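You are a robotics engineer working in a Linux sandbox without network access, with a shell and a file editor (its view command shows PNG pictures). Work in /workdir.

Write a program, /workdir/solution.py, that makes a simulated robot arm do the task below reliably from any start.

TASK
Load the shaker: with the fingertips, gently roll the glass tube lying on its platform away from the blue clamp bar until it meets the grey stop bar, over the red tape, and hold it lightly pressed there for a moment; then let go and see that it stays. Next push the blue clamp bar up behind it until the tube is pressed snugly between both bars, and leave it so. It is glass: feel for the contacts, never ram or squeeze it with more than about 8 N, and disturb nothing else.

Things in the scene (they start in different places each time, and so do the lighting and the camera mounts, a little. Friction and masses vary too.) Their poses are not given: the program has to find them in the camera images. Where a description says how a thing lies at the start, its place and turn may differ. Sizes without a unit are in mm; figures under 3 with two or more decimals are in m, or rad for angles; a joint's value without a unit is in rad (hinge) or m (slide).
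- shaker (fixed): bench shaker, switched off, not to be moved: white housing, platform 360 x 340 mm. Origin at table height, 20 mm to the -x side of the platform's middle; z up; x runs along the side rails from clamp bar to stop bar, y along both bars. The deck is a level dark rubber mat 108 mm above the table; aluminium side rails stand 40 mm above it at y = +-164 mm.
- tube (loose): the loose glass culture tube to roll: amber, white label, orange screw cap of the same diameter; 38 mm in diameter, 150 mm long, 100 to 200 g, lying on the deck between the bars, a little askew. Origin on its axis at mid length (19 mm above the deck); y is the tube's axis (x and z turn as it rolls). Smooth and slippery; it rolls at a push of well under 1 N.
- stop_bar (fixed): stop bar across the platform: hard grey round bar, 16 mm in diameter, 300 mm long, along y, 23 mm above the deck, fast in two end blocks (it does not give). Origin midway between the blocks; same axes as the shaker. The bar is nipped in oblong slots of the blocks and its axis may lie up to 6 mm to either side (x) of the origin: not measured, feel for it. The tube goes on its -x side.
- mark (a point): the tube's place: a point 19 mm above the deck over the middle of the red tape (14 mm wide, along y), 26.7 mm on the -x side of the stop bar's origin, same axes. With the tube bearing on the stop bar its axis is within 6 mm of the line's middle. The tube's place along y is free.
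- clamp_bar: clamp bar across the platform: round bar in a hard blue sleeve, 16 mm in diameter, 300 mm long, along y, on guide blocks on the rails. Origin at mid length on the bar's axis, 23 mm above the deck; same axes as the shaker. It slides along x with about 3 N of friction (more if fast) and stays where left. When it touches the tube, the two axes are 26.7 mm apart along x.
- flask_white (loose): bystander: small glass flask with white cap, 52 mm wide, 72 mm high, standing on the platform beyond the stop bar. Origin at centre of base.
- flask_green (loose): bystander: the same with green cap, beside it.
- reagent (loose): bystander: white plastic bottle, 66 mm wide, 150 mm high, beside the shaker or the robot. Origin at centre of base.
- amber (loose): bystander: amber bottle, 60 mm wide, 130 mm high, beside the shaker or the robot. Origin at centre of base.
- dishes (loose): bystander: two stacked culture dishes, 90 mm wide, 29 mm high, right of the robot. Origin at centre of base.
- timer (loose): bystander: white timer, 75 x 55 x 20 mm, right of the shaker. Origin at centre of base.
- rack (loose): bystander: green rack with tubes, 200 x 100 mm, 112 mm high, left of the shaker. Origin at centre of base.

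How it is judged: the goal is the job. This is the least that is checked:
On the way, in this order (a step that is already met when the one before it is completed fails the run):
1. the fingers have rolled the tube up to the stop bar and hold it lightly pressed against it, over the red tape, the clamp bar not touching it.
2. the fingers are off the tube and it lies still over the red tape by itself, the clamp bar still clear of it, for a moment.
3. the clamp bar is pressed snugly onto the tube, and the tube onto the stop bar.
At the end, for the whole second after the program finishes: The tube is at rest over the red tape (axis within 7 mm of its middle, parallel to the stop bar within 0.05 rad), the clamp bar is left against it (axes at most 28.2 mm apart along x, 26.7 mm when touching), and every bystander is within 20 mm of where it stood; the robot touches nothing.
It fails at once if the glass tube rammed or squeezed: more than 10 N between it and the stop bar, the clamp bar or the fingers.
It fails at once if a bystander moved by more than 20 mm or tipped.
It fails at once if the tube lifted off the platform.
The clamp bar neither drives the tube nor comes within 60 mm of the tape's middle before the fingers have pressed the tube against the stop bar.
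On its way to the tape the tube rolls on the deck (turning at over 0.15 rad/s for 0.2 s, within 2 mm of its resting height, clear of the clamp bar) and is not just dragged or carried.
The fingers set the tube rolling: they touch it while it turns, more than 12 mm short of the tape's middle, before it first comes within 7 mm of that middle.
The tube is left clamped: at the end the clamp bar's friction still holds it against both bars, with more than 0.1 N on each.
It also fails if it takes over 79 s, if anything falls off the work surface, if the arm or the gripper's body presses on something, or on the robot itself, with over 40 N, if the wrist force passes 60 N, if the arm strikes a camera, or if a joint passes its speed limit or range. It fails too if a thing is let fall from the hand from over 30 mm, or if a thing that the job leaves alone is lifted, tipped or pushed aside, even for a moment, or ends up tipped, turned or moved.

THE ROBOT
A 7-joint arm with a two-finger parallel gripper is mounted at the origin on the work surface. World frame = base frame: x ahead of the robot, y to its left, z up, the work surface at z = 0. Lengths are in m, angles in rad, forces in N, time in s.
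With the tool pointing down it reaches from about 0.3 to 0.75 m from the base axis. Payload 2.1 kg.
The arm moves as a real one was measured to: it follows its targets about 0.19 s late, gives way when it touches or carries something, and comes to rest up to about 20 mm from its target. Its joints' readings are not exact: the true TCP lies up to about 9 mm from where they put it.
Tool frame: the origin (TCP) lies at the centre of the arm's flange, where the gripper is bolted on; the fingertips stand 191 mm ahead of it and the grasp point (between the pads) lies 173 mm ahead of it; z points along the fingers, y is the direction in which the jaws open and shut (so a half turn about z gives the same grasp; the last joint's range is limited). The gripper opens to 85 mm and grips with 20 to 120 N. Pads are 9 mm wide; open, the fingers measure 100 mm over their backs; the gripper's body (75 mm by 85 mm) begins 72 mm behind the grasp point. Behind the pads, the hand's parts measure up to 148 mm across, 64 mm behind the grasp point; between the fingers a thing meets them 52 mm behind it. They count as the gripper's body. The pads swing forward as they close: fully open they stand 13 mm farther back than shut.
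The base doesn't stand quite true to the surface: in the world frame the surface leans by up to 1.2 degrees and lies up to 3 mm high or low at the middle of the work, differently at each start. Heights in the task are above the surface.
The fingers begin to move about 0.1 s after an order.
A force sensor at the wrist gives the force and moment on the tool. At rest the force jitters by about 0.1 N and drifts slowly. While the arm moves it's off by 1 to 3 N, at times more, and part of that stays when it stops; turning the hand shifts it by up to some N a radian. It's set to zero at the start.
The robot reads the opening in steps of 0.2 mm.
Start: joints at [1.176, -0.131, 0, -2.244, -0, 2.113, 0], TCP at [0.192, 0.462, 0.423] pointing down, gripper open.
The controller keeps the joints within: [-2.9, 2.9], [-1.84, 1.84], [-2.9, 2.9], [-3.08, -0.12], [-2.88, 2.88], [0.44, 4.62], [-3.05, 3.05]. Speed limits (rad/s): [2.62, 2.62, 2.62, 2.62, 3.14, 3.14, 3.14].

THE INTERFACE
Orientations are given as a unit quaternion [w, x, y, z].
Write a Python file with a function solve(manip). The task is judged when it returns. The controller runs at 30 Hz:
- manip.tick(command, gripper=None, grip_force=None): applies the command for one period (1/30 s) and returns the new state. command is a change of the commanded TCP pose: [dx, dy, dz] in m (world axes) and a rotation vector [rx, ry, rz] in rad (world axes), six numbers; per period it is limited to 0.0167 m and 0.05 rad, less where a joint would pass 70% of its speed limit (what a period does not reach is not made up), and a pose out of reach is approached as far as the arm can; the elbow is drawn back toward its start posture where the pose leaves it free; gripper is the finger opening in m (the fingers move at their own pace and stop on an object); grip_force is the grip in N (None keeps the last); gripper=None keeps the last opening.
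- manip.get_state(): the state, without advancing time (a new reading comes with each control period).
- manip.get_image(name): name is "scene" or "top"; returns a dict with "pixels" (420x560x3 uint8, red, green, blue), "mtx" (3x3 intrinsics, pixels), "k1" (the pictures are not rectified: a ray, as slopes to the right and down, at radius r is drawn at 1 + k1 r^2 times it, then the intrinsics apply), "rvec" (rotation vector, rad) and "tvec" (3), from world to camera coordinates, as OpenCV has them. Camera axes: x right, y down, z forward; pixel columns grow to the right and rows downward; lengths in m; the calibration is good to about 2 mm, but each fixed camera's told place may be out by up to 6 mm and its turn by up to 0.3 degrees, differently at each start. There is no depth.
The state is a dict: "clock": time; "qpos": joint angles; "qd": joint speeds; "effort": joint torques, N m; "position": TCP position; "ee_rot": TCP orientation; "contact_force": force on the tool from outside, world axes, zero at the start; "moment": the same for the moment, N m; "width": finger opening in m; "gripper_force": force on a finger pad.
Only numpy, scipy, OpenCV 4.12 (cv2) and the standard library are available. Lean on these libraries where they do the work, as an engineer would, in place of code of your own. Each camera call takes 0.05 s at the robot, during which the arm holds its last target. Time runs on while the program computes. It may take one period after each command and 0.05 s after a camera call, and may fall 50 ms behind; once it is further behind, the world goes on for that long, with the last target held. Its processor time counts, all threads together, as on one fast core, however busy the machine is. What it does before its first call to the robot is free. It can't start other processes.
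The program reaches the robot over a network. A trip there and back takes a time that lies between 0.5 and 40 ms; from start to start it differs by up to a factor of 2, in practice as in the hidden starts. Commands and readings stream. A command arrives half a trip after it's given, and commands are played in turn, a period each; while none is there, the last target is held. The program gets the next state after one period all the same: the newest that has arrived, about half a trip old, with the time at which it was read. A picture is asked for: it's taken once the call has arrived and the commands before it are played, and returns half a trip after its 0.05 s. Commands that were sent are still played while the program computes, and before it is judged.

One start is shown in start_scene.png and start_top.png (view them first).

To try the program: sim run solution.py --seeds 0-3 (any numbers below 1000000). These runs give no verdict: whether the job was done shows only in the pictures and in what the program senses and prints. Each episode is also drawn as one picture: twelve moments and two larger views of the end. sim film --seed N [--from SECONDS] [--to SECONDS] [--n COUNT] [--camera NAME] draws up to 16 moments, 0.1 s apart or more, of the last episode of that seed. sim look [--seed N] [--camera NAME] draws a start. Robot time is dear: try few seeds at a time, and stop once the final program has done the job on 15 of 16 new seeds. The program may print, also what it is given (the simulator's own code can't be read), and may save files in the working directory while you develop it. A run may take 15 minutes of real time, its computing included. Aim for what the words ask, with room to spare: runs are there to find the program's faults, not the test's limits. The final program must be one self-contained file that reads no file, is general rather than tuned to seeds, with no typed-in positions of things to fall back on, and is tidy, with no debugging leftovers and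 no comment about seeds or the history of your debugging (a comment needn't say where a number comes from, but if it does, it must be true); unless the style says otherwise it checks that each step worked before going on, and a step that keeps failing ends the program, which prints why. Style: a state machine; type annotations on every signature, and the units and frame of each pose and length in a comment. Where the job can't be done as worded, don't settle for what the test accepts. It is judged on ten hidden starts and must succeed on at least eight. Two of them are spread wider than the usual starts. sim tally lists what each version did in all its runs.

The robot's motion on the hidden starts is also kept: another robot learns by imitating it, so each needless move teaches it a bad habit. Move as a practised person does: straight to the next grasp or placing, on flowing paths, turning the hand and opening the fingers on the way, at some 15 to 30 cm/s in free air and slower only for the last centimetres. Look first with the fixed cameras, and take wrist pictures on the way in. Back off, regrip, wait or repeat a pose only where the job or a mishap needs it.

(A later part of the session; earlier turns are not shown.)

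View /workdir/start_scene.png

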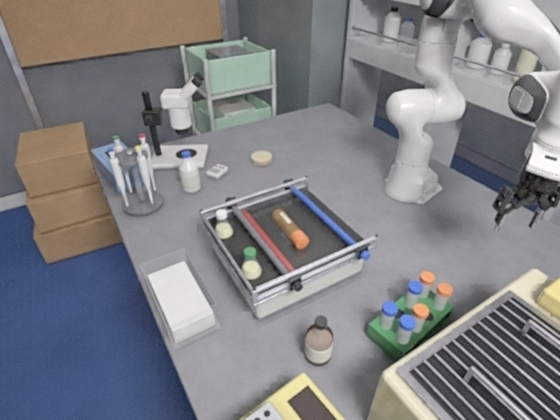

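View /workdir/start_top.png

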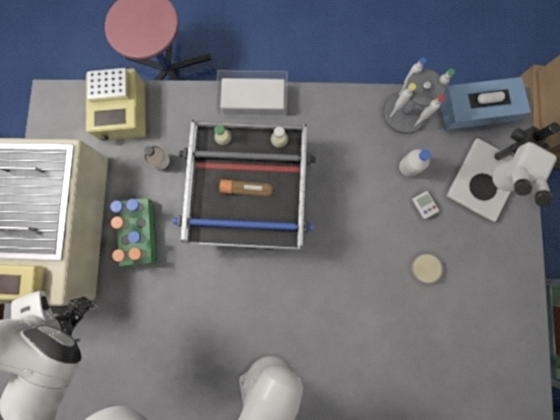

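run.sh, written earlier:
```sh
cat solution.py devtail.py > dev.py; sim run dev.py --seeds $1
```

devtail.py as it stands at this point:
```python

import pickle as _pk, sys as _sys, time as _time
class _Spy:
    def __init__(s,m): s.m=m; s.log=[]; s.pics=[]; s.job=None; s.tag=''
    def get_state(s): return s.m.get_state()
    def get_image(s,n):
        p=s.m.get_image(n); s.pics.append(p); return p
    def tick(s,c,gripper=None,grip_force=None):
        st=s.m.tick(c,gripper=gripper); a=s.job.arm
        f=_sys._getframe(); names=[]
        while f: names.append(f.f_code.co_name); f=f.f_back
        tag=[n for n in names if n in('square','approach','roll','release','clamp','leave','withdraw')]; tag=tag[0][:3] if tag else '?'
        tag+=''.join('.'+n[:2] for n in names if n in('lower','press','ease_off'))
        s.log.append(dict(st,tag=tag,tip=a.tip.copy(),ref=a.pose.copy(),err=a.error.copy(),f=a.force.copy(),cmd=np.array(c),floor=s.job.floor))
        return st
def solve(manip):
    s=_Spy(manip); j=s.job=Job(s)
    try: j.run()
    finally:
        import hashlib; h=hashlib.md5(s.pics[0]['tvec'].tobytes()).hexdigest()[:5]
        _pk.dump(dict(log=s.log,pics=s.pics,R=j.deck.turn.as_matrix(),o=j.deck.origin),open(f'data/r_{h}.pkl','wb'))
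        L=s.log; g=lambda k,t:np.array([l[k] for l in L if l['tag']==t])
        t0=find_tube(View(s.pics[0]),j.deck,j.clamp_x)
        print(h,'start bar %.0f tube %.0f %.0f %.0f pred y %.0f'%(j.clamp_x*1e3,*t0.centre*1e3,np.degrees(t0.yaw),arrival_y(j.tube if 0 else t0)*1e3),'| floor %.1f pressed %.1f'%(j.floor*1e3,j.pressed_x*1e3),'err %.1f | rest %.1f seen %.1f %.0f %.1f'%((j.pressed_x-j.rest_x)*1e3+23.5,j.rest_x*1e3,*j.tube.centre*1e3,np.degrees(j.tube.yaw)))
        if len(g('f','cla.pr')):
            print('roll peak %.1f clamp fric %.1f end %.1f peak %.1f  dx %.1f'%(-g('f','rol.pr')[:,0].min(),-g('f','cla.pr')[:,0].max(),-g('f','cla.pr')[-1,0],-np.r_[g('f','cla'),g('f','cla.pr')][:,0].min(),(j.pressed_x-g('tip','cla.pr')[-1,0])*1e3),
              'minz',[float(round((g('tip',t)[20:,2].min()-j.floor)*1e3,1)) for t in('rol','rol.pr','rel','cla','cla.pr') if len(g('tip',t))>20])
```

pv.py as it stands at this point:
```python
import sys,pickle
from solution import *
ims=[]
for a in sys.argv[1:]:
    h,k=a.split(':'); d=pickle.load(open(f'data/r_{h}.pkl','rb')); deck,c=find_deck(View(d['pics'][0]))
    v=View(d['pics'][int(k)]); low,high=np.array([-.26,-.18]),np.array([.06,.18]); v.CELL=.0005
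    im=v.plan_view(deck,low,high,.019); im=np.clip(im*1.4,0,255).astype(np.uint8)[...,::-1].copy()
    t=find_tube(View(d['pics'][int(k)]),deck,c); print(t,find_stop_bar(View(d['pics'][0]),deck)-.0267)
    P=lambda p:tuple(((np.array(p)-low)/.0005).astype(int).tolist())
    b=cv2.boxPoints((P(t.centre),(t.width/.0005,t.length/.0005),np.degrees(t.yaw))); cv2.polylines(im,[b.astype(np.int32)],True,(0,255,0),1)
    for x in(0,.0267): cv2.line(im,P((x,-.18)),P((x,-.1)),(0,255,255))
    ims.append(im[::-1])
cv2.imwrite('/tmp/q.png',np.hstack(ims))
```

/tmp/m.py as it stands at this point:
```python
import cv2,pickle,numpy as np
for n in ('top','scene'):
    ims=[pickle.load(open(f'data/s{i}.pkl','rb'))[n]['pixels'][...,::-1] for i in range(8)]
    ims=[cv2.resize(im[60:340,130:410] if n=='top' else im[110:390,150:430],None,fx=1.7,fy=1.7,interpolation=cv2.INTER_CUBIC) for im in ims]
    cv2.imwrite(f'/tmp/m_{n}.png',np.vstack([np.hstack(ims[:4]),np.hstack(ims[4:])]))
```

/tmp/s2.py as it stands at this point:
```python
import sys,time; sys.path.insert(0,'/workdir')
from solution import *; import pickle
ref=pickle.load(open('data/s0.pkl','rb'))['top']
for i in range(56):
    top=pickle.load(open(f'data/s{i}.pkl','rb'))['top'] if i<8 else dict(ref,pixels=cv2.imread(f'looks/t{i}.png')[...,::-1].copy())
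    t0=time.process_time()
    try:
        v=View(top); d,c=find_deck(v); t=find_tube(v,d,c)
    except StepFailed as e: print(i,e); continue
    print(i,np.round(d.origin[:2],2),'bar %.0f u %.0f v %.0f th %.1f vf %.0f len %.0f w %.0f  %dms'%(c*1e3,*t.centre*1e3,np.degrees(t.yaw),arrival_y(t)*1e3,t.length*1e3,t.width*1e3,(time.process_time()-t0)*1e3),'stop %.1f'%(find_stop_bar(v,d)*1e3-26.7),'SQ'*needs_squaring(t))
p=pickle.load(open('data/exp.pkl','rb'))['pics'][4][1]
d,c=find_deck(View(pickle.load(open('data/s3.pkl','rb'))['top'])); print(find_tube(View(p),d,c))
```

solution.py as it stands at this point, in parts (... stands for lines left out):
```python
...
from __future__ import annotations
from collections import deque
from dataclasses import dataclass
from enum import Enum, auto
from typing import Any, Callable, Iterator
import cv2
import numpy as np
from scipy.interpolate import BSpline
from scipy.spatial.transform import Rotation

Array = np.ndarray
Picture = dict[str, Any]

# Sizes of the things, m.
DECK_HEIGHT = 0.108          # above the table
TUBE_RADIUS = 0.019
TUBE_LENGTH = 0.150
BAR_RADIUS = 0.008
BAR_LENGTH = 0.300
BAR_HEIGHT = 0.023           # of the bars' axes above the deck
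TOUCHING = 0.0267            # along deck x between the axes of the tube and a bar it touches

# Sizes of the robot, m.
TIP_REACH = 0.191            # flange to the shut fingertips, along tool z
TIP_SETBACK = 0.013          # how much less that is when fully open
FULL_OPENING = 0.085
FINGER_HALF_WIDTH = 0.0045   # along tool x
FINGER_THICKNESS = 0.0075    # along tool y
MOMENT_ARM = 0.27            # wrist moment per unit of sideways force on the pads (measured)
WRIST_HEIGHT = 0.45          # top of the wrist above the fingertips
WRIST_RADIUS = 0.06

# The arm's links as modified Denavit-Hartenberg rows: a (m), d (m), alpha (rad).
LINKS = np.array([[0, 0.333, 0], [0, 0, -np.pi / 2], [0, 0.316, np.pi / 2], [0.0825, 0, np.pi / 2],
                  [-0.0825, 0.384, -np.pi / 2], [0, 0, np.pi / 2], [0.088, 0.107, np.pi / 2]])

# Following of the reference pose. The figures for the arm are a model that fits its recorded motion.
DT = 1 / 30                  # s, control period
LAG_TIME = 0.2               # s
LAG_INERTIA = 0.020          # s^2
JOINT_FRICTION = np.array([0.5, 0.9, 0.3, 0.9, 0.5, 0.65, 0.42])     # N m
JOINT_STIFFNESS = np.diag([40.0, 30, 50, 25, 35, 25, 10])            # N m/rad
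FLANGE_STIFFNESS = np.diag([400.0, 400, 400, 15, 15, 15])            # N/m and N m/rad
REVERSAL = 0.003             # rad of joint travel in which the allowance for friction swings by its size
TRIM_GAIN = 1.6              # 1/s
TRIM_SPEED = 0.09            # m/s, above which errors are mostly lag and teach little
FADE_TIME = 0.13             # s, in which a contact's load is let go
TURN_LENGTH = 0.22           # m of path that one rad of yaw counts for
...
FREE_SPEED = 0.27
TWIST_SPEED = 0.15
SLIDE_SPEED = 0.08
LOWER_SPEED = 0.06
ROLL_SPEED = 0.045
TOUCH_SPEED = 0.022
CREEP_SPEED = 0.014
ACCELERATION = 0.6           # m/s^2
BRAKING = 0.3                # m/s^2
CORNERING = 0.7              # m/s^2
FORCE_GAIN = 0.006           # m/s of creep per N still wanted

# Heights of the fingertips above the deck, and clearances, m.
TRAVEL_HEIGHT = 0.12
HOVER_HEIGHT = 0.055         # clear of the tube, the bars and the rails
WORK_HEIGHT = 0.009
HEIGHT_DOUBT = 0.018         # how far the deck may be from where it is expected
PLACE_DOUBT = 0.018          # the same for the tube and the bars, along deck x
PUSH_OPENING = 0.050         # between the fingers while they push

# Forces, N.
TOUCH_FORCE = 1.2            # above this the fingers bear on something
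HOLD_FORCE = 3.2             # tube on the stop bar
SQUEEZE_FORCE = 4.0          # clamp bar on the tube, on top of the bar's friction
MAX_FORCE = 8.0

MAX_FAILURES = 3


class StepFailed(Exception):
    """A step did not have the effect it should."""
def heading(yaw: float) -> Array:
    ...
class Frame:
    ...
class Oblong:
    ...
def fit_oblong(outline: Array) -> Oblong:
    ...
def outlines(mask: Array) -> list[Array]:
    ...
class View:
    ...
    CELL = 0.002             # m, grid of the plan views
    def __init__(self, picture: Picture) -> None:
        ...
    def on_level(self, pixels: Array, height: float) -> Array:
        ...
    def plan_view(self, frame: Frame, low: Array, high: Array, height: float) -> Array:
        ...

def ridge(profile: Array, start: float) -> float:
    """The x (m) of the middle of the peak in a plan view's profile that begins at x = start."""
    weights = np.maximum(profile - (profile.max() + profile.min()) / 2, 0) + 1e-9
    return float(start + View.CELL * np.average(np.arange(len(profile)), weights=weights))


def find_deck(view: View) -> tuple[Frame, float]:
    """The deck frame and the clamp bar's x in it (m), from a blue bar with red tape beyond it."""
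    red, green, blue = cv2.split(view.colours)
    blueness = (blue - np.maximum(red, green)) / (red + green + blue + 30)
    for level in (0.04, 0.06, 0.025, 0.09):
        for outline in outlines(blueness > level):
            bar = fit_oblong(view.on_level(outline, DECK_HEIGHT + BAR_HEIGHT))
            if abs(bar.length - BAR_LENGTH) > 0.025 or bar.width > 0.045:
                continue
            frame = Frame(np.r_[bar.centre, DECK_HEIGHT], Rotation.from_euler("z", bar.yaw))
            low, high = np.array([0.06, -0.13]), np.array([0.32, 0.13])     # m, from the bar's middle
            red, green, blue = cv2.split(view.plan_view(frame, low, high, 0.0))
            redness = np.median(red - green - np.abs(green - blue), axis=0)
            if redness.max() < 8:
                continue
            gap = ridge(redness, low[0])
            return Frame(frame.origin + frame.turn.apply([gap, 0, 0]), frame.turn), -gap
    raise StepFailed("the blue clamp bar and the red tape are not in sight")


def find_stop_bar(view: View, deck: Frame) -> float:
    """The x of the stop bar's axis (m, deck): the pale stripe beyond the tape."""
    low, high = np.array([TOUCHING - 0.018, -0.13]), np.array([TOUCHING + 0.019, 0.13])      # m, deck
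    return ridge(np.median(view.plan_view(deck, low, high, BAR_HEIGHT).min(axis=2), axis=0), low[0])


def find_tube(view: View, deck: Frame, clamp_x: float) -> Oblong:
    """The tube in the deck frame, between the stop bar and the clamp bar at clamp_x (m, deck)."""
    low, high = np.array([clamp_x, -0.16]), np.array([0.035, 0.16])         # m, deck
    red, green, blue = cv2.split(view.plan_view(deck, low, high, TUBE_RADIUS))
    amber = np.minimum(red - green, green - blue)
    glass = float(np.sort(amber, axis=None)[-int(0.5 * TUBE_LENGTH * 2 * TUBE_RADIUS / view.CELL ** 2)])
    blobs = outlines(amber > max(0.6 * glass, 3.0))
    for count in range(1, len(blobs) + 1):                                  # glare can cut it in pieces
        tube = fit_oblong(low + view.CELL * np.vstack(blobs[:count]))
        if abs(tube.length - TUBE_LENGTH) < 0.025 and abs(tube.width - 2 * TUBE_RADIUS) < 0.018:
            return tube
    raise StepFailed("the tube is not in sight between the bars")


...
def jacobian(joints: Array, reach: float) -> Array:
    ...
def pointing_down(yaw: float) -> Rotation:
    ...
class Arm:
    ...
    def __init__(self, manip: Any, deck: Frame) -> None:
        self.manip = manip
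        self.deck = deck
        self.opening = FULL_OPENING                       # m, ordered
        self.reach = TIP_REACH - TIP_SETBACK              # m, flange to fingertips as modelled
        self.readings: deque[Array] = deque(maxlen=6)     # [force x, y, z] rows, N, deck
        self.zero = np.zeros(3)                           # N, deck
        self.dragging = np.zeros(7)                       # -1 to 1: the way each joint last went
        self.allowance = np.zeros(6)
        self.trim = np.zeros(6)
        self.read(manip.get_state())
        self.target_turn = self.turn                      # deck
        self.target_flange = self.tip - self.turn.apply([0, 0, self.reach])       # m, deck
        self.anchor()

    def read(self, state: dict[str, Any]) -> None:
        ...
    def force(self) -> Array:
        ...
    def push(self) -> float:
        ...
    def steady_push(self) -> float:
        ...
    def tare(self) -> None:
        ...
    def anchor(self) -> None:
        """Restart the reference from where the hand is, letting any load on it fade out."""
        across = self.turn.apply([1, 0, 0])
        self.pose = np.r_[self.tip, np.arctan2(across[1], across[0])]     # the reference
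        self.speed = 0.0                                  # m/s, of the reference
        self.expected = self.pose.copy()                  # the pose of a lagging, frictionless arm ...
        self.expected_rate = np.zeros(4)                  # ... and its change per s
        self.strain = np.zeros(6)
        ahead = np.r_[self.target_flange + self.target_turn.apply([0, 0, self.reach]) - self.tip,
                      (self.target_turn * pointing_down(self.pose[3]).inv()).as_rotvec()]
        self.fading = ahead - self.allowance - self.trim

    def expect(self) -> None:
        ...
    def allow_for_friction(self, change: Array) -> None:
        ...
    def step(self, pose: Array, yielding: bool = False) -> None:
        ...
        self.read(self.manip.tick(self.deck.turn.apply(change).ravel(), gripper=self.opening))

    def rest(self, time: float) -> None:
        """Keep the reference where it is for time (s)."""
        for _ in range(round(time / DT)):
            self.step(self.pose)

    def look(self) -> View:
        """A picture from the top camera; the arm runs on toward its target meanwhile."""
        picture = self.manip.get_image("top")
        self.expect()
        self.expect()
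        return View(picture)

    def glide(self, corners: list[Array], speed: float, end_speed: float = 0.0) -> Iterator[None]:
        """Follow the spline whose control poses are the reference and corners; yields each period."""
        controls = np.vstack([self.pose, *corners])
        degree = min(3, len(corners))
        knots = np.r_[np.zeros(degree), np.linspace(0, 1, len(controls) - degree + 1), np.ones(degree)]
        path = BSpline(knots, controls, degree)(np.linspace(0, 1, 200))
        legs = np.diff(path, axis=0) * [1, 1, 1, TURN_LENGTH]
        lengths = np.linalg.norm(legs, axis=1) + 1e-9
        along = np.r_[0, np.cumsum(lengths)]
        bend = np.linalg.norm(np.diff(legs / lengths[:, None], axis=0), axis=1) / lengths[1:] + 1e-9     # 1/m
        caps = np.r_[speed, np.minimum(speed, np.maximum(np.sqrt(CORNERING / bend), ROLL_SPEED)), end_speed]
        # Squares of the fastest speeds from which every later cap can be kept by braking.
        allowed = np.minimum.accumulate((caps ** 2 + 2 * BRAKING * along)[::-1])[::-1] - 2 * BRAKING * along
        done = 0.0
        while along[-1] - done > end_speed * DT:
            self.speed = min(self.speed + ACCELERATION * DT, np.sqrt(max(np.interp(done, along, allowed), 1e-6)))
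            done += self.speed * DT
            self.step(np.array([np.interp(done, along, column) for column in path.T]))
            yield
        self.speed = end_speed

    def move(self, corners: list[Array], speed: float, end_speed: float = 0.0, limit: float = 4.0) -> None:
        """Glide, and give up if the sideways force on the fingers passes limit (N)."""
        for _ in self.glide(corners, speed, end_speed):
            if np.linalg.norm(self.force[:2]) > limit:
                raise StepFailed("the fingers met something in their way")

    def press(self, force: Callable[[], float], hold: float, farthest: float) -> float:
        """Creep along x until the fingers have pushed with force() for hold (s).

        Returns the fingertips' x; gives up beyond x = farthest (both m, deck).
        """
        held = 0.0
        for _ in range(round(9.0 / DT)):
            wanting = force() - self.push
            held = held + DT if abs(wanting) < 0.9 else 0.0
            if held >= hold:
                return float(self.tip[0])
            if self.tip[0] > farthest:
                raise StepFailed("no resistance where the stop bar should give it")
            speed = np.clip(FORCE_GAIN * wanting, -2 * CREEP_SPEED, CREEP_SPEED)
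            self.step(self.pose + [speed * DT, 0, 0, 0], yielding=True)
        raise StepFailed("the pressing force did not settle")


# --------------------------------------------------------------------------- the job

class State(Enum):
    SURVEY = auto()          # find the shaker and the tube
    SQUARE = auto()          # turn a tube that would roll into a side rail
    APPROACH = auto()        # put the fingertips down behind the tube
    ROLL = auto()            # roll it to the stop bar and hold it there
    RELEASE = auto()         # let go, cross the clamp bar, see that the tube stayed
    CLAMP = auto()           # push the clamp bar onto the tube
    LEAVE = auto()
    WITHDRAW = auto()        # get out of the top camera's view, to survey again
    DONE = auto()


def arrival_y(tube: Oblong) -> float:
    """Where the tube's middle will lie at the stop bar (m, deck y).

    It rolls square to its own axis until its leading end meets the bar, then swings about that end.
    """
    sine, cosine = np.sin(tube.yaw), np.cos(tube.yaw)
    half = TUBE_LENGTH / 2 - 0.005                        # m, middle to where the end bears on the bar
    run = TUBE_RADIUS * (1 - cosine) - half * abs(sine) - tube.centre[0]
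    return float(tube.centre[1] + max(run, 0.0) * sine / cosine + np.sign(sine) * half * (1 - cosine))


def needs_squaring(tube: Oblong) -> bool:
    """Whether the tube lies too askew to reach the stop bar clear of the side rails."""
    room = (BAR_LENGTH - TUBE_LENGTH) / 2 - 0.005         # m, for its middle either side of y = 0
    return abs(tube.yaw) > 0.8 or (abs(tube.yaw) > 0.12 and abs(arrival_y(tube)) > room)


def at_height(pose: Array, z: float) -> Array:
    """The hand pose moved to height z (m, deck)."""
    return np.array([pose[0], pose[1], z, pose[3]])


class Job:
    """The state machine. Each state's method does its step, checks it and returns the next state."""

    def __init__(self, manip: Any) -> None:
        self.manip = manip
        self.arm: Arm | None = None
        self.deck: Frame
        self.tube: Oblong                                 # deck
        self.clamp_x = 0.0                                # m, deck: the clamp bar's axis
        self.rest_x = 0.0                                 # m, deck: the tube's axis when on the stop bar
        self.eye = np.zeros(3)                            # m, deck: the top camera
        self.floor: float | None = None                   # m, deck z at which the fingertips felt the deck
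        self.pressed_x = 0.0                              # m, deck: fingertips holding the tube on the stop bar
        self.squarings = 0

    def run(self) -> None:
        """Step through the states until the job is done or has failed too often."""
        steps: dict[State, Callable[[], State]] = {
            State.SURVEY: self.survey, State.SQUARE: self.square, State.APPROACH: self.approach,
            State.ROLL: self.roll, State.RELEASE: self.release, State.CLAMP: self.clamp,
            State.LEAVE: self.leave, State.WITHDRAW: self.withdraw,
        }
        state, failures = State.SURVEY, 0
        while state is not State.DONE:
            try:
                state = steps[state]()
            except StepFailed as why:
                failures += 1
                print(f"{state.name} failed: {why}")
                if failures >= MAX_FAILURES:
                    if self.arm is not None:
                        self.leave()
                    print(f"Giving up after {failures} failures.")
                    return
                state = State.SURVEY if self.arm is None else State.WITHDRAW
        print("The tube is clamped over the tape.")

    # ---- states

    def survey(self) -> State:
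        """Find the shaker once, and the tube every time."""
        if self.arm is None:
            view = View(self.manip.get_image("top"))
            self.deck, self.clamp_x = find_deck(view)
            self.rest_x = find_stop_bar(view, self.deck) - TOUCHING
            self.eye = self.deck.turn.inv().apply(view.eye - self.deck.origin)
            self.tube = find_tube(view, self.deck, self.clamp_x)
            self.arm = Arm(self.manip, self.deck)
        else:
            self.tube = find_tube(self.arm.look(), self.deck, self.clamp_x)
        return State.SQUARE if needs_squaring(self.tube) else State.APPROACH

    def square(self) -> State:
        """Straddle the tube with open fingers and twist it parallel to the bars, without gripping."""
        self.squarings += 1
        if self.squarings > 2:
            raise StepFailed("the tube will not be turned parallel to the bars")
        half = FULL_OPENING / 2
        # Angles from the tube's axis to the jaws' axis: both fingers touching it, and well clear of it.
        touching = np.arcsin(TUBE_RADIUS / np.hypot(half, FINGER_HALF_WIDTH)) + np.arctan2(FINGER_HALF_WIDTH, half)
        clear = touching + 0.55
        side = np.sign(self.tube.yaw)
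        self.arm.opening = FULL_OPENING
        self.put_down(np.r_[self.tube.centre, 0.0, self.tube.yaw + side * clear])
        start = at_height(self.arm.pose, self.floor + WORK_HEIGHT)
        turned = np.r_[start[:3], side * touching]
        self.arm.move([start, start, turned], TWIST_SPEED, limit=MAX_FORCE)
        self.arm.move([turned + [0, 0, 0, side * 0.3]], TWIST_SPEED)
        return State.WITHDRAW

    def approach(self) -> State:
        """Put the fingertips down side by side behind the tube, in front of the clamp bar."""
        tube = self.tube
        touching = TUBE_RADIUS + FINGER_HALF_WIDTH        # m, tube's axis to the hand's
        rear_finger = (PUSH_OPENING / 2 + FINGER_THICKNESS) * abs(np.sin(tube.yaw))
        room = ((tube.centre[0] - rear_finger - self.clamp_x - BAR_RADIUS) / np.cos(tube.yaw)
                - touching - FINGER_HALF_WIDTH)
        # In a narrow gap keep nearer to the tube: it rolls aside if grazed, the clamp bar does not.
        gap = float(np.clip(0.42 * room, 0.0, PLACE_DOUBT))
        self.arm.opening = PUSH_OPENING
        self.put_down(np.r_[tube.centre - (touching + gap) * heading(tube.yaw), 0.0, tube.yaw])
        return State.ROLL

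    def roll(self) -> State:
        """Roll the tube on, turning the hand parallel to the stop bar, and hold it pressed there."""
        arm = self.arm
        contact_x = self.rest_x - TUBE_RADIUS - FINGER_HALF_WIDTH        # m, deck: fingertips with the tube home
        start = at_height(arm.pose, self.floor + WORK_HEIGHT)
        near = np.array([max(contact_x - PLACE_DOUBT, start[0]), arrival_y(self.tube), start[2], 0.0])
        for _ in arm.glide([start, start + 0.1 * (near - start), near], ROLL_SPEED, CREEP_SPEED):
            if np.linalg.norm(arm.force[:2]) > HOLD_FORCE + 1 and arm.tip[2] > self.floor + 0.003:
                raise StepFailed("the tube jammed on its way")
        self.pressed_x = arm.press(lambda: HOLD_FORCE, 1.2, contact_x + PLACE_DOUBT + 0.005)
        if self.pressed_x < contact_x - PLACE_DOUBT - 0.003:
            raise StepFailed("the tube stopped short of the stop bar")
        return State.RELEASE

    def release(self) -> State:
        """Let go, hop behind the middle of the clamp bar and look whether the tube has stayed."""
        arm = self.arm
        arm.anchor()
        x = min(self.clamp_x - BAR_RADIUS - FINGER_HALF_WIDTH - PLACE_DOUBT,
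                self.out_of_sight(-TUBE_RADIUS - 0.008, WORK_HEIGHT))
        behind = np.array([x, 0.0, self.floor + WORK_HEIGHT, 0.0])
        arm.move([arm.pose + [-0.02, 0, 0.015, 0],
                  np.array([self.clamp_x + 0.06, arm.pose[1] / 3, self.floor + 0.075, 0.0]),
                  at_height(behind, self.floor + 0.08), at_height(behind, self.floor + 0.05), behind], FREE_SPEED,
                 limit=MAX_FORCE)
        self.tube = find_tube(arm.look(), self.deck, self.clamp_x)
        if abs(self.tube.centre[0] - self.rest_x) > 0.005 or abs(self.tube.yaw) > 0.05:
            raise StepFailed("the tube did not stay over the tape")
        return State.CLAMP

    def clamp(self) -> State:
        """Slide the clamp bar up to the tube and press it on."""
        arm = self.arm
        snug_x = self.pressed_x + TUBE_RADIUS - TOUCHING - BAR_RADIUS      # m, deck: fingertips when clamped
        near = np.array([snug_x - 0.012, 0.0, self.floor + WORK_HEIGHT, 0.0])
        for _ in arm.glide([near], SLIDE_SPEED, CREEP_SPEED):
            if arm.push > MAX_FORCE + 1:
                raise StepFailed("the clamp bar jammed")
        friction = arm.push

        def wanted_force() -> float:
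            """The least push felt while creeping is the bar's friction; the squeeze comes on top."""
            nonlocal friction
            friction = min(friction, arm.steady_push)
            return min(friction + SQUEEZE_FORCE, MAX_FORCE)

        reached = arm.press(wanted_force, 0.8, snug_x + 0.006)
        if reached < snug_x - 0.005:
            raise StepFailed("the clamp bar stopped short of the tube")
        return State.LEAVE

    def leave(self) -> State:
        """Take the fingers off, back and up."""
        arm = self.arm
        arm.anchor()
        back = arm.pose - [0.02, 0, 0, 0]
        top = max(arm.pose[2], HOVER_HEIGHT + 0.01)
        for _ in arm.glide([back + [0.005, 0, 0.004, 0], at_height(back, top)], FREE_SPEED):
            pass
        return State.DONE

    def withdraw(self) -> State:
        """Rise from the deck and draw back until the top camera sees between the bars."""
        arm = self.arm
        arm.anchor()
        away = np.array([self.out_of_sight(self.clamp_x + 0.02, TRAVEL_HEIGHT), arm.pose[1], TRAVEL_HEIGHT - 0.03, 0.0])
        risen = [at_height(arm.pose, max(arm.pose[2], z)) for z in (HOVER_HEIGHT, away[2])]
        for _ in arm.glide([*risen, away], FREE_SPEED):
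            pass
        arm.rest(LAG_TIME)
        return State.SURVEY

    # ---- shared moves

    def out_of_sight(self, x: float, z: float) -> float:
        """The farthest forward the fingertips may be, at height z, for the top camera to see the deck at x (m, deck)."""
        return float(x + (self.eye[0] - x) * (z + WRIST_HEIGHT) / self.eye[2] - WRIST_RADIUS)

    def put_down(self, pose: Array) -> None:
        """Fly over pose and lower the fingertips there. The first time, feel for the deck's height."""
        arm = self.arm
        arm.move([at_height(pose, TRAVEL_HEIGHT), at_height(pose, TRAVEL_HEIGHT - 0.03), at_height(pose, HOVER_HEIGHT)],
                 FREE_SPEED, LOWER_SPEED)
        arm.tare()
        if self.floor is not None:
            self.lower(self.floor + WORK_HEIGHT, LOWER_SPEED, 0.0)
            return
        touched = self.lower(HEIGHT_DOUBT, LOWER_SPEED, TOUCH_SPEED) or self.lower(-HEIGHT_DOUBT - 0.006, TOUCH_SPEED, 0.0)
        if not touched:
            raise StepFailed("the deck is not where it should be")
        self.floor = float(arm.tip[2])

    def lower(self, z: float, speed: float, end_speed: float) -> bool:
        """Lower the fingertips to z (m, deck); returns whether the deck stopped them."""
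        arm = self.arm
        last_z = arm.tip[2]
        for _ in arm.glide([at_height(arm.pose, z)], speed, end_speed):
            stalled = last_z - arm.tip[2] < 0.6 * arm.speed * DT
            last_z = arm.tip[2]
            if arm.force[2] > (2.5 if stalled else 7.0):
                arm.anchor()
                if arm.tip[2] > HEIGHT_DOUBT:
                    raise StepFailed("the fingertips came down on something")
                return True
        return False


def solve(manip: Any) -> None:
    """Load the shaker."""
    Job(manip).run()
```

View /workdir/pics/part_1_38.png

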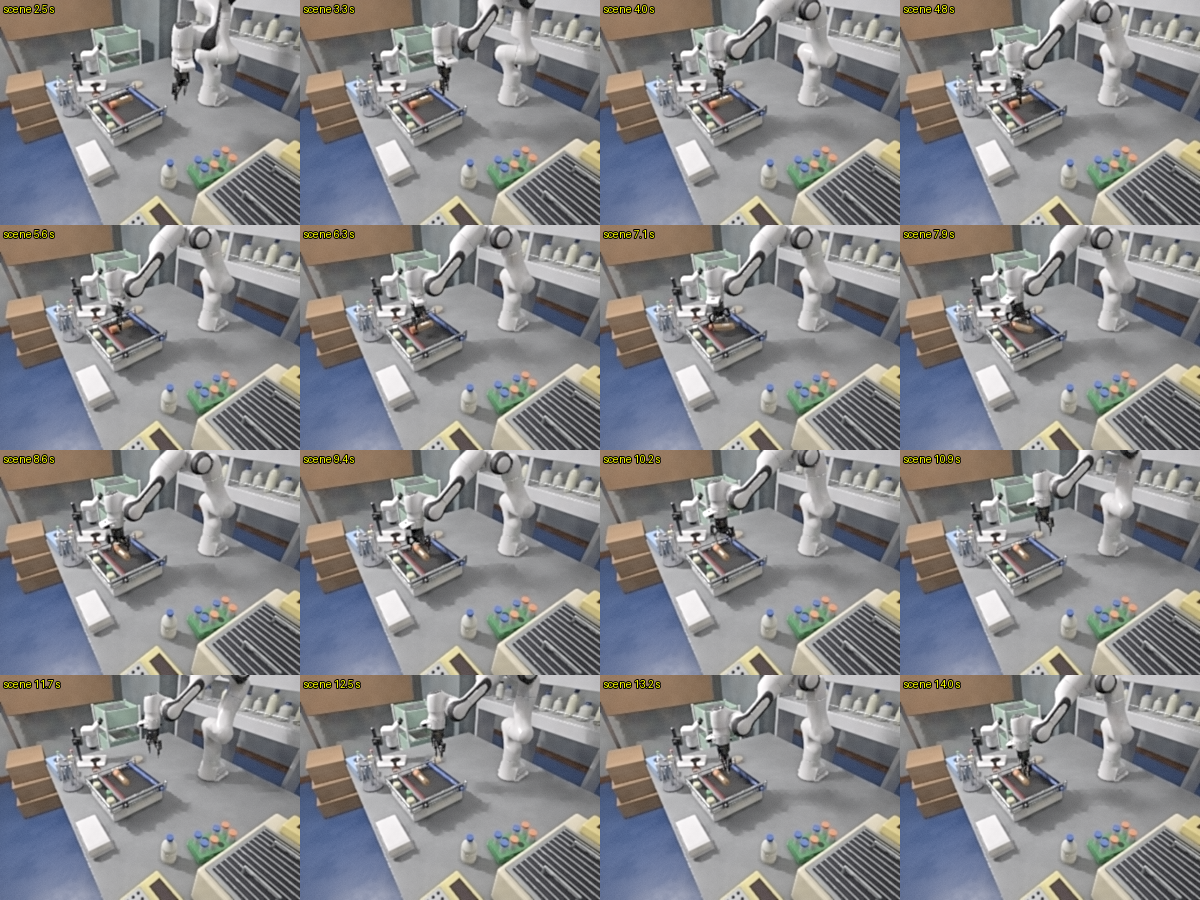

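```bash
cd /workdir; python3 - <<'E'
import pickle,numpy as np,time
for h in('3c8c8','03635'):
    L=pickle.load(open(f'data/r_{h}.pkl','rb'))['log']
    print(np.round([l['moment'][2] for l in L if l['tag'] in('squ',)][-130::2],3), min(l['qpos'][6] for l in L))
from solution import *
import cProfile
p=pickle.load(open('data/r_3c8c8.pkl','rb'))['pics'][0]
for th in (4,1):
  cv2.setNumThreads(th)
  for i in range(3):
    t=time.process_time(); v=View(p); d,c=find_deck(v); t1=time.process_time(); find_tube(v,d,c); print(th,t1-t,time.process_time()-t1)
E
```

```text
[ 0.05   0.039 -0.047 -0.053 -0.071  0.054  0.052  0.04   0.041  0.043
  0.044  0.04   0.039  0.042  0.032  0.034  0.031  0.034  0.034  0.044
  0.054  0.046  0.039  0.044  0.045  0.034  0.041  0.033  0.031  0.032
  0.022  0.028  0.03   0.031  0.026  0.028  0.018  0.037  0.027  0.037
  0.019  0.022  0.034  0.018  0.018  0.01   0.016  0.017  0.015  0.011
  0.016  0.011  0.014  0.006  0.009  0.004  0.008 -0.002 -0.025 -0.011
 -0.011 -0.01  -0.002 -0.013  0.004] -3.029618092075619
[ 0.002  0.002  0.006  0.003 -0.003  0.002 -0.002 -0.012 -0.015 -0.017
 -0.018 -0.013 -0.012 -0.013 -0.013 -0.012 -0.009 -0.015 -0.011 -0.012
 -0.012 -0.012 -0.012 -0.018 -0.016 -0.022 -0.019 -0.01  -0.028 -0.016
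 -0.012 -0.021 -0.016 -0.001 -0.    -0.002 -0.002  0.004 -0.001  0.01
  0.014  0.012  0.02   0.014  0.009  0.015  0.023  0.02   0.023  0.024
  0.03   0.031  0.037  0.031  0.044  0.042  0.042  0.032  0.028  0.026
  0.029  0.018  0.014  0.014  0.018] -2.2976063948958
4 0.05557783899999991 0.1160648860000002
4 0.018793548999999965 0.010190292999999961
4 0.015025693999999978 0.008581693000000001
1 0.016809568999999858 0.008456594999999956
1 0.013091100000000022 0.006315259999999823
1 0.016398163999999937 0.008302583000000086
```

```bash
cd /workdir; python3 - <<'E'
s=open('solution.py').read()
def rep(a,b):
    global s
    assert s.count(a)==1,(s.count(a),a)
    s=s.replace(a,b)
rep('''def find_tube(view: View, deck: Frame, clamp_x: float) -> Oblong:
    """The tube in the deck frame, between the stop bar and the clamp bar at clamp_x (m, deck)."""
    low, high = np.array([clamp_x, -0.16]), np.array([0.035, 0.16])         # m, deck
''','''def find_clamp_bar(view: View, deck: Frame) -> float:
    """The x of the clamp bar's axis (m, deck): the blue stripe before the tape."""
    low, high = np.array([-DECK_DEPTH, -0.13]), np.array([0.0, 0.13])       # m, deck
    red, green, blue = cv2.split(view.plan_view(deck, low, high, BAR_HEIGHT))
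    blueness = np.percentile(blue - np.maximum(red, green), 70, axis=0)
    if blueness.max() < 8:
        raise StepFailed("the clamp bar is not in sight")
    return ridge(np.maximum(blueness, 0), low[0])


def find_tube(view: View, deck: Frame) -> Oblong:
    """The tube in the deck frame: the amber and orange thing before the stop bar."""
    low, high = np.array([-DECK_DEPTH, -0.16]), np.array([0.035, 0.16])     # m, deck
''')
rep("abs(tube.length - TUBE_LENGTH) < 0.025","abs(tube.length - TUBE_LENGTH) < 0.03")
rep('''def find_deck(view: View) -> tuple[Frame, float]:
    """The deck frame and the clamp bar's x in it (m), from a blue bar with red tape beyond it."""''','''def find_deck(view: View) -> Frame:
    """The deck frame, from a blue bar with red tape beyond it."""''')
rep('''            gap = ridge(redness, low[0])
            return Frame(frame.origin + frame.turn.apply([gap, 0, 0]), frame.turn), -gap''','''            return Frame(frame.origin + frame.turn.apply([ridge(redness, low[0]), 0, 0]), frame.turn)''')
rep("TUBE_RADIUS = 0.019\n","DECK_DEPTH = 0.25            # from the tape to beyond the clamp bar's end of the platform\nTUBE_RADIUS = 0.019\n")
rep("WRIST_RADIUS = 0.06\n","WRIST_RADIUS = 0.06\nLAST_JOINT_RANGE = 2.85      # rad either way, short of its limit\n")
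rep('''        self.target_turn = self.turn ''','''        self.pose = np.zeros(4)                           # the reference
        self.target_turn = self.turn ''')
rep('''        across = self.turn.apply([1, 0, 0])
        self.pose = np.r_[self.tip, np.arctan2(across[1], across[0])]     # the reference
''','''        across = self.turn.apply([1, 0, 0])
        self.pose = np.r_[self.tip, np.unwrap([self.pose[3], np.arctan2(across[1], across[0])])[1]]
''')
rep('''    def look(self) -> View:
        """A picture from the top camera; the arm runs on toward its target meanwhile."""
        picture = self.manip.get_image("top")''','''    def look(self, camera: str) -> View:
        """A picture; the arm runs on toward its target meanwhile."""
        picture = self.manip.get_image(camera)''')
a=s.index('    def move('); b=s.index('    def press(')
s=s[:a]+s[b:]
rep('''        self.speed = end_speed

''','''        self.speed = end_speed

''')
s=s[:s.index('class State(Enum)')]+'''class State(Enum):
    SURVEY = auto()          # find the shaker, the bars and the tube
    SQUARE = auto()          # turn a tube that would roll into a side rail
    APPROACH = auto()        # put the fingertips down behind the tube
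    ROLL = auto()            # roll it to the stop bar and hold it there
    RELEASE = auto()         # let go, cross the clamp bar, see that the tube stayed
    CLAMP = auto()           # push the clamp bar onto the tube
    LEAVE = auto()
    WITHDRAW = auto()        # after a failure: clear the top camera's view, to survey again
    RETURN = auto()          # after a failure, with the tube in place: back behind the clamp bar
    DONE = auto()


def arrival_y(tube: Oblong) -> float:
    """Where the tube's middle will lie at the stop bar (m, deck y).

    It rolls square to its own axis until its leading end meets the bar, then swings about that end.
    """
    sine, cosine = np.sin(tube.yaw), np.cos(tube.yaw)
    half = TUBE_LENGTH / 2 - 0.005                        # m, middle to where the end bears on the bar
    run = TUBE_RADIUS * (1 - cosine) - half * abs(sine) - tube.centre[0]
    return float(tube.centre[1] + max(run, 0.0) * sine / cosine + np.sign(sine) * half * (1 - cosine))


def needs_squaring(tube: Oblong) -> bool:
    """Whether the tube lies too askew to reach the stop bar clear of the side rails."""
    room = (BAR_LENGTH - TUBE_LENGTH) / 2 - 0.003         # m, for its middle either side of y = 0
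    return abs(tube.yaw) > 0.8 or (abs(tube.yaw) > 0.15 and abs(arrival_y(tube)) > room)


def at_height(pose: Array, z: float) -> Array:
    """The hand pose moved to height z (m, deck)."""
    return np.array([pose[0], pose[1], z, pose[3]])


class Job:
    """The state machine. Each state's method does its step, checks it and returns the next state."""

    def __init__(self, manip: Any) -> None:
        self.manip = manip
        self.arm: Arm | None = None
        self.deck: Frame
        self.tube: Oblong                                 # deck
        self.clamp_x = 0.0                                # m, deck: the clamp bar's axis
        self.rest_x = 0.0                                 # m, deck: the tube's axis when on the stop bar
        self.eye = np.zeros(3)                            # m, deck: the top camera
        self.floor: float | None = None                   # m, deck z at which the fingertips felt the deck
        self.felt_shift: float | None = None              # m, deck x: the stop as felt less as seen
        self.bumps = 0                                    # times the fingertips came down on something

    def run(self) -> None:
        """Step through the states until the job is done or has failed too often."""
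        steps: dict[State, Callable[[], State]] = {
            State.SURVEY: self.survey, State.SQUARE: self.square, State.APPROACH: self.approach,
            State.ROLL: self.roll, State.RELEASE: self.release, State.CLAMP: self.clamp,
            State.LEAVE: self.leave, State.WITHDRAW: self.withdraw, State.RETURN: self.return_to_clamp,
        }
        state, failures = State.SURVEY, 0
        while state is not State.DONE:
            try:
                state = steps[state]()
            except StepFailed as why:
                failures += 1
                print(f"{state.name} failed: {why}")
                if failures >= MAX_FAILURES:
                    if self.arm is not None:
                        self.leave()
                    print(f"Giving up after {failures} failures.")
                    return
                state = State.SURVEY if self.arm is None else State.WITHDRAW
        print("The tube is clamped over the tape.")

    # ---- states

    def survey(self) -> State:
        """Find the fixed things once, the tube and the clamp bar every time."""
        if self.arm is None:
            view = View(self.manip.get_image("top"))
            self.deck = find_deck(view)
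            self.rest_x = find_stop_bar(view, self.deck) - TOUCHING
            self.eye = self.deck.turn.inv().apply(view.eye - self.deck.origin)
        else:
            view = self.arm.look("top")
        self.clamp_x = find_clamp_bar(view, self.deck)
        self.tube = find_tube(view, self.deck)
        if self.arm is None:
            self.arm = Arm(self.manip, self.deck)
        if self.felt_shift is not None and self.tube_is_home():
            return State.RETURN
        return State.SQUARE if needs_squaring(self.tube) else State.APPROACH

    def square(self) -> State:
        """Straddle the tube with open fingers and twist it parallel to the bars, without gripping."""
        arm, skew = self.arm, self.tube.yaw
        half = FULL_OPENING / 2
        # Angles from the tube's axis to the jaws' axis: both fingers touching it, and well clear of it.
        touching = np.arcsin(TUBE_RADIUS / np.hypot(half, FINGER_HALF_WIDTH)) + np.arctan2(FINGER_HALF_WIDTH, half)
        clear = touching + 0.55
        # With the hand pointing down, the last joint's angle is the place's bearing less the hand's, in the world.
        place = self.deck.origin + self.deck.turn.apply(np.r_[self.tube.centre, 0.0])
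        last_joint = np.arctan2(place[1], place[0]) - self.deck.turn.as_rotvec()[2] - skew - np.sign(skew) * clear
        if abs(last_joint) > LAST_JOINT_RANGE:
            skew -= np.sign(skew) * np.pi                 # turn the tube the other way round
        side = np.sign(skew)

        arm.opening = FULL_OPENING
        self.put_down(np.r_[self.tube.centre, 0.0, skew + side * clear])
        start = at_height(arm.pose, self.floor + WORK_HEIGHT)
        turned = np.r_[start[:3], side * touching]
        self.move([start, start, turned], TWIST_SPEED)

        self.tube.yaw = 0.0
        loose = turned + [0, 0, 0, side * 0.3]
        top = self.floor + HOVER_HEIGHT + 0.01
        self.move([loose, at_height(loose, top), at_height(loose, top), at_height(self.behind_tube(), top)], FREE_SPEED)
        if abs(find_tube(arm.look("scene"), self.deck).yaw) > 0.15:
            raise StepFailed("the tube did not turn parallel to the bars")
        return State.APPROACH

    def approach(self) -> State:
        """Put the fingertips down side by side behind the tube."""
        self.arm.opening = PUSH_OPENING
        self.put_down(self.behind_tube())
        return State.ROLL

    def roll(self) -> State:
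        """Roll the tube on, turning the hand parallel to the stop bar, and hold it pressed there."""
        arm = self.arm
        self.felt_shift = None
        contact_x = self.rest_x - TUBE_RADIUS - FINGER_HALF_WIDTH        # m, deck: fingertips with the tube home
        start = at_height(arm.pose, self.floor + WORK_HEIGHT)
        near = np.array([max(contact_x - PLACE_DOUBT, start[0]), arrival_y(self.tube), start[2], 0.0])
        self.move([start, start + 0.1 * (near - start), near], ROLL_SPEED, CREEP_SPEED)
        shift = arm.press(lambda: HOLD_FORCE, 1.2, contact_x + PLACE_DOUBT + 0.005) - contact_x
        if shift < -PLACE_DOUBT - 0.005:
            raise StepFailed("the tube stopped short of the stop bar")
        self.felt_shift = shift
        return State.RELEASE

    def release(self) -> State:
        """Let go, hop behind the clamp bar and look whether the tube has stayed."""
        arm = self.arm
        arm.anchor()
        behind = self.behind_clamp()
        behind[0] = min(behind[0], self.out_of_sight(self.rest_x - TUBE_RADIUS - 0.008, 0.02))
        self.move([arm.pose + [-0.02, 0, 0.015, 0],
                   np.array([self.clamp_x + 0.06, arm.pose[1] / 3, self.floor + 0.075, 0.0]),
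                   at_height(behind, self.floor + 0.08), at_height(behind, self.floor + 0.05),
                   at_height(behind, self.floor + WORK_HEIGHT + 0.002)], FREE_SPEED)
        self.tube = find_tube(arm.look("top"), self.deck)
        if not self.tube_is_home():
            raise StepFailed("the tube did not stay over the tape")
        return State.CLAMP

    def clamp(self) -> State:
        """Slide the clamp bar up to the tube and press it on."""
        arm = self.arm
        # m, deck: the fingertips with the clamp bar on the tube
        snug_x = self.rest_x + self.felt_shift - TOUCHING - BAR_RADIUS - FINGER_HALF_WIDTH
        near = np.array([max(snug_x - 0.012, arm.pose[0]), 0.0, self.floor + WORK_HEIGHT - 0.002, 0.0])
        self.move([at_height(arm.pose, near[2]), near], SLIDE_SPEED, CREEP_SPEED, limit=MAX_FORCE + 1)
        friction = MAX_FORCE

        def wanted_force() -> float:
            """The least push felt while creeping is the bar's friction; the squeeze comes on top."""
            nonlocal friction
            if arm.push > TOUCH_FORCE and arm.steady_push > TOUCH_FORCE:
                friction = min(friction, arm.steady_push)
            return min(friction + SQUEEZE_FORCE, MAX_FORCE)

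        if arm.press(wanted_force, 0.8, snug_x + 0.007) < snug_x - 0.005:
            raise StepFailed("the clamp bar stopped short of the tube")
        return State.LEAVE

    def leave(self) -> State:
        """Take the fingers off, back and up."""
        arm = self.arm
        arm.anchor()
        back = arm.pose - [0.02, 0, 0, 0]
        self.move([back + [0.005, 0, 0.004, 0], at_height(back, max(back[2], HOVER_HEIGHT + 0.015))],
                  FREE_SPEED, limit=np.inf)
        return State.DONE

    def withdraw(self) -> State:
        """Rise from the deck and draw back until the top camera sees the clamp bar and the tube."""
        arm = self.arm
        arm.anchor()
        away = np.array([self.out_of_sight(self.clamp_x, TRAVEL_HEIGHT), arm.pose[1], TRAVEL_HEIGHT, 0.0])
        risen = [at_height(arm.pose, max(arm.pose[2], z)) for z in (HOVER_HEIGHT, TRAVEL_HEIGHT)]
        self.move([*risen, away], FREE_SPEED, limit=np.inf)
        arm.rest(LAG_TIME)
        arm.tare()
        return State.SURVEY

    def return_to_clamp(self) -> State:
        """Put the fingertips down behind the clamp bar again."""
        self.put_down(self.behind_clamp())
        return State.CLAMP

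    # ---- places

    def tube_is_home(self) -> bool:
        """Whether the tube, as last seen, lies along the stop bar."""
        return abs(self.tube.centre[0] - self.rest_x) < 0.005 and abs(self.tube.yaw) < 0.05

    def behind_tube(self) -> Array:
        """The hand pose on the deck between the tube and the clamp bar, the jaws parallel to the tube."""
        tube = self.tube
        touching = TUBE_RADIUS + FINGER_HALF_WIDTH        # m, from the tube's axis to the hand's
        rear_finger = (PUSH_OPENING / 2 + FINGER_THICKNESS) * abs(np.sin(tube.yaw))
        room = ((tube.centre[0] - rear_finger - self.clamp_x - BAR_RADIUS) / np.cos(tube.yaw)
                - touching - FINGER_HALF_WIDTH)
        # In a narrow gap keep nearer to the tube: it rolls aside if grazed, the clamp bar does not.
        gap = max(min(0.45 * room - 0.006 * self.bumps, PLACE_DOUBT + 0.003), -0.003)
        return np.r_[tube.centre - (touching + gap) * heading(tube.yaw), 0.0, tube.yaw]

    def behind_clamp(self) -> Array:
        """The hand pose on the deck behind the middle of the clamp bar."""
        return np.array([self.clamp_x + self.felt_shift - BAR_RADIUS - FINGER_HALF_WIDTH - 0.015, 0.0, 0.0, 0.0])

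    def out_of_sight(self, x: float, z: float) -> float:
        """The greatest x of fingertips at height z that lets the top camera see the deck at x (m, deck)."""
        return float(x + (self.eye[0] - x) * (z + WRIST_HEIGHT) / self.eye[2] - WRIST_RADIUS)

    # ---- moves

    def move(self, corners: list[Array], speed: float, end_speed: float = 0.0, limit: float = BUMP_FORCE) -> None:
        """Glide, and fail if the sideways force passes limit (N) once the fingertips are off the deck."""
        arm = self.arm
        for _ in arm.glide(corners, speed, end_speed):
            on_deck = self.floor is not None and arm.tip[2] < self.floor + 0.002
            if np.linalg.norm(arm.force[:2]) > limit + (2 * BUMP_FORCE if on_deck else 0.0):
                raise StepFailed("the fingers met something in their way")

    def put_down(self, pose: Array) -> None:
        """Fly over pose and lower the fingertips there. The first time, feel for the deck's height."""
        arm = self.arm
        hover = at_height(pose, HOVER_HEIGHT + (self.floor or 0.0))
        far = np.linalg.norm(pose[:2] - arm.pose[:2]) > 0.01
        over = [at_height(pose, TRAVEL_HEIGHT), at_height(pose, TRAVEL_HEIGHT - 0.03)] if far else []
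        self.move([*over, hover], FREE_SPEED, LOWER_SPEED)
        arm.tare()
        if self.floor is not None:
            self.lower(self.floor + WORK_HEIGHT, LOWER_SPEED, 0.0)
        elif self.lower(HEIGHT_DOUBT, LOWER_SPEED, TOUCH_SPEED) or self.lower(-HEIGHT_DOUBT, TOUCH_SPEED, 0.0):
            self.floor = float(arm.tip[2])
        else:
            raise StepFailed("the deck is not where it should be")

    def lower(self, z: float, speed: float, end_speed: float) -> bool:
        """Lower the fingertips to z (m, deck); returns whether the deck stopped them."""
        arm = self.arm
        last_z = arm.tip[2]
        for _ in arm.glide([at_height(arm.pose, z)], speed, end_speed):
            stalled = last_z - arm.tip[2] < 0.6 * arm.speed * DT
            last_z = arm.tip[2]
            if arm.force[2] > (3.0 if stalled else 7.0):
                arm.anchor()
                if arm.tip[2] > HEIGHT_DOUBT:
                    self.bumps += 1
                    raise StepFailed("the fingertips came down on something")
                return True
        return False


def solve(manip: Any) -> None:
    """Load the shaker."""
    cv2.setNumThreads(1)
    Job(manip).run()
'''
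rep("HEIGHT_DOUBT = 0.018 ","HEIGHT_DOUBT = 0.020 ")
rep("MAX_FORCE = 8.0","BUMP_FORCE = 5.0             # sideways, where little or no resistance is expected\nMAX_FORCE = 8.0")
open('solution.py','w').write(s)
s=open('devtail.py').read().replace("j.deck,j.clamp_x)","j.deck); j.pressed_x=j.rest_x+(j.felt_shift or 0)-.0235").replace("%(j.clamp_x*1e3,","%(find_clamp_bar(View(s.pics[0]),j.deck)*1e3,").replace("'withdraw')]","'withdraw','return_to_clamp')]")
open('devtail.py','w').write(s)
s=open('pv.py').read().replace("deck,c=find_deck","deck=find_deck").replace("deck,c)","deck)"); open('pv.py','w').write(s)
E
python3 - <<'E'
from solution import *
import pickle
for i in range(8):
    d=pickle.load(open(f'data/s{i}.pkl','rb')); v=View(d['top']); deck=find_deck(v); a=find_tube(v,deck)
    try: b=find_tube(View(d['scene']),deck); print(i,round(find_clamp_bar(v,deck)*1e3),np.round([np.degrees(a.yaw),np.degrees(b.yaw),b.length*1e3,b.width*1e3],1))
    except StepFailed as e: print(i,e)
ref=d['top']; W=[]
for i in range(8,56):
    v=View(dict(ref,pixels=cv2.imread(f'looks/t{i}.png')[...,::-1].copy())); deck=find_deck(v); t=find_tube(v,deck); W.append((t.length,t.width,find_clamp_bar(v,deck)))
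print(np.min(W,0),np.max(W,0))
E
bash run.sh 9; bash run.sh 51;bash run.sh 38
```

```text
0 -190 [ 18.9  18.  157.9  47.1]
1 -191 [ 10.6   7.8 151.9  51.6]
2 the tube is not in sight between the bars
3 -185 [-38.8 -38.2 173.1  38.9]
4 -190 [-17.1 -17.5 174.3  38.3]
5 -165 [-24.  -24.1 165.   38. ]
6 -211 [ 16.8  15.5 150.8  49.8]
7 -184 [-18.7 -19.5 168.8  39.3]
[ 0.14178211  0.03912302 -0.21340191] [ 0.15339489  0.04270782 -0.1668145 ]
seed 9: ran (22.5 s, 0.13 s of it while the program computed)
  peaks (forces smoothed over 0.04 s; joint_speed as a share of its limit): {'wrist_N': 7.98, 'joint_speed': 0.35}
  printed:
    The tube is clamped over the tape.
    03635 start bar -195 tube -90 62 52 pred y 142 | floor 4.3 pressed -35.0 err -6.1 | rest -5.4 seen -6.1 66 0.3
    roll peak 3.2 clamp fric 3.2 end 7.2 peak 7.2  dx 16.1 minz [8.9, 8.5, 22.4, 10.2, 10.0]
seed 9 drawn, picture: /workdir/pics/film_16_9.png
1 run
seed 51: ran (22.49 s)
  peaks (forces smoothed over 0.04 s; joint_speed as a share of its limit): {'wrist_N': 9.33, 'joint_speed': 0.36}
  printed:
    The tube is clamped over the tape.
    aaec5 start bar -198 tube -94 40 25 pred y 78 | floor 6.3 pressed -23.3 err 2.0 | rest -1.9 seen -2.9 37 -0.1
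    roll peak 3.2 clamp fric 3.2 end 7.2 peak 7.2  dx 14.9 minz [8.9, 8.5, 23.6, 11.6, 14.3]
seed 51 drawn, picture: /workdir/pics/film_17_51.png
1 run
seed 38: ran (24.88 s)
  peaks (forces smoothed over 0.04 s; joint_speed as a share of its limit): {'wrist_N': 9.24, 'joint_speed': 0.37}
  printed:
    The tube is clamped over the tape.
    3c8c8 start bar -202 tube -82 -63 89 pred y 1486 | floor 10.9 pressed -29.0 err -7.6 | rest 2.1 seen 0.5 -64 -0.5
    roll peak 3.2 clamp fric 3.3 end 7.3 peak 7.4  dx 13.7 minz [9.0, 8.5, 23.7, 11.6, 14.2]
seed 38 drawn, picture: /workdir/pics/film_18_38.png
1 run
```

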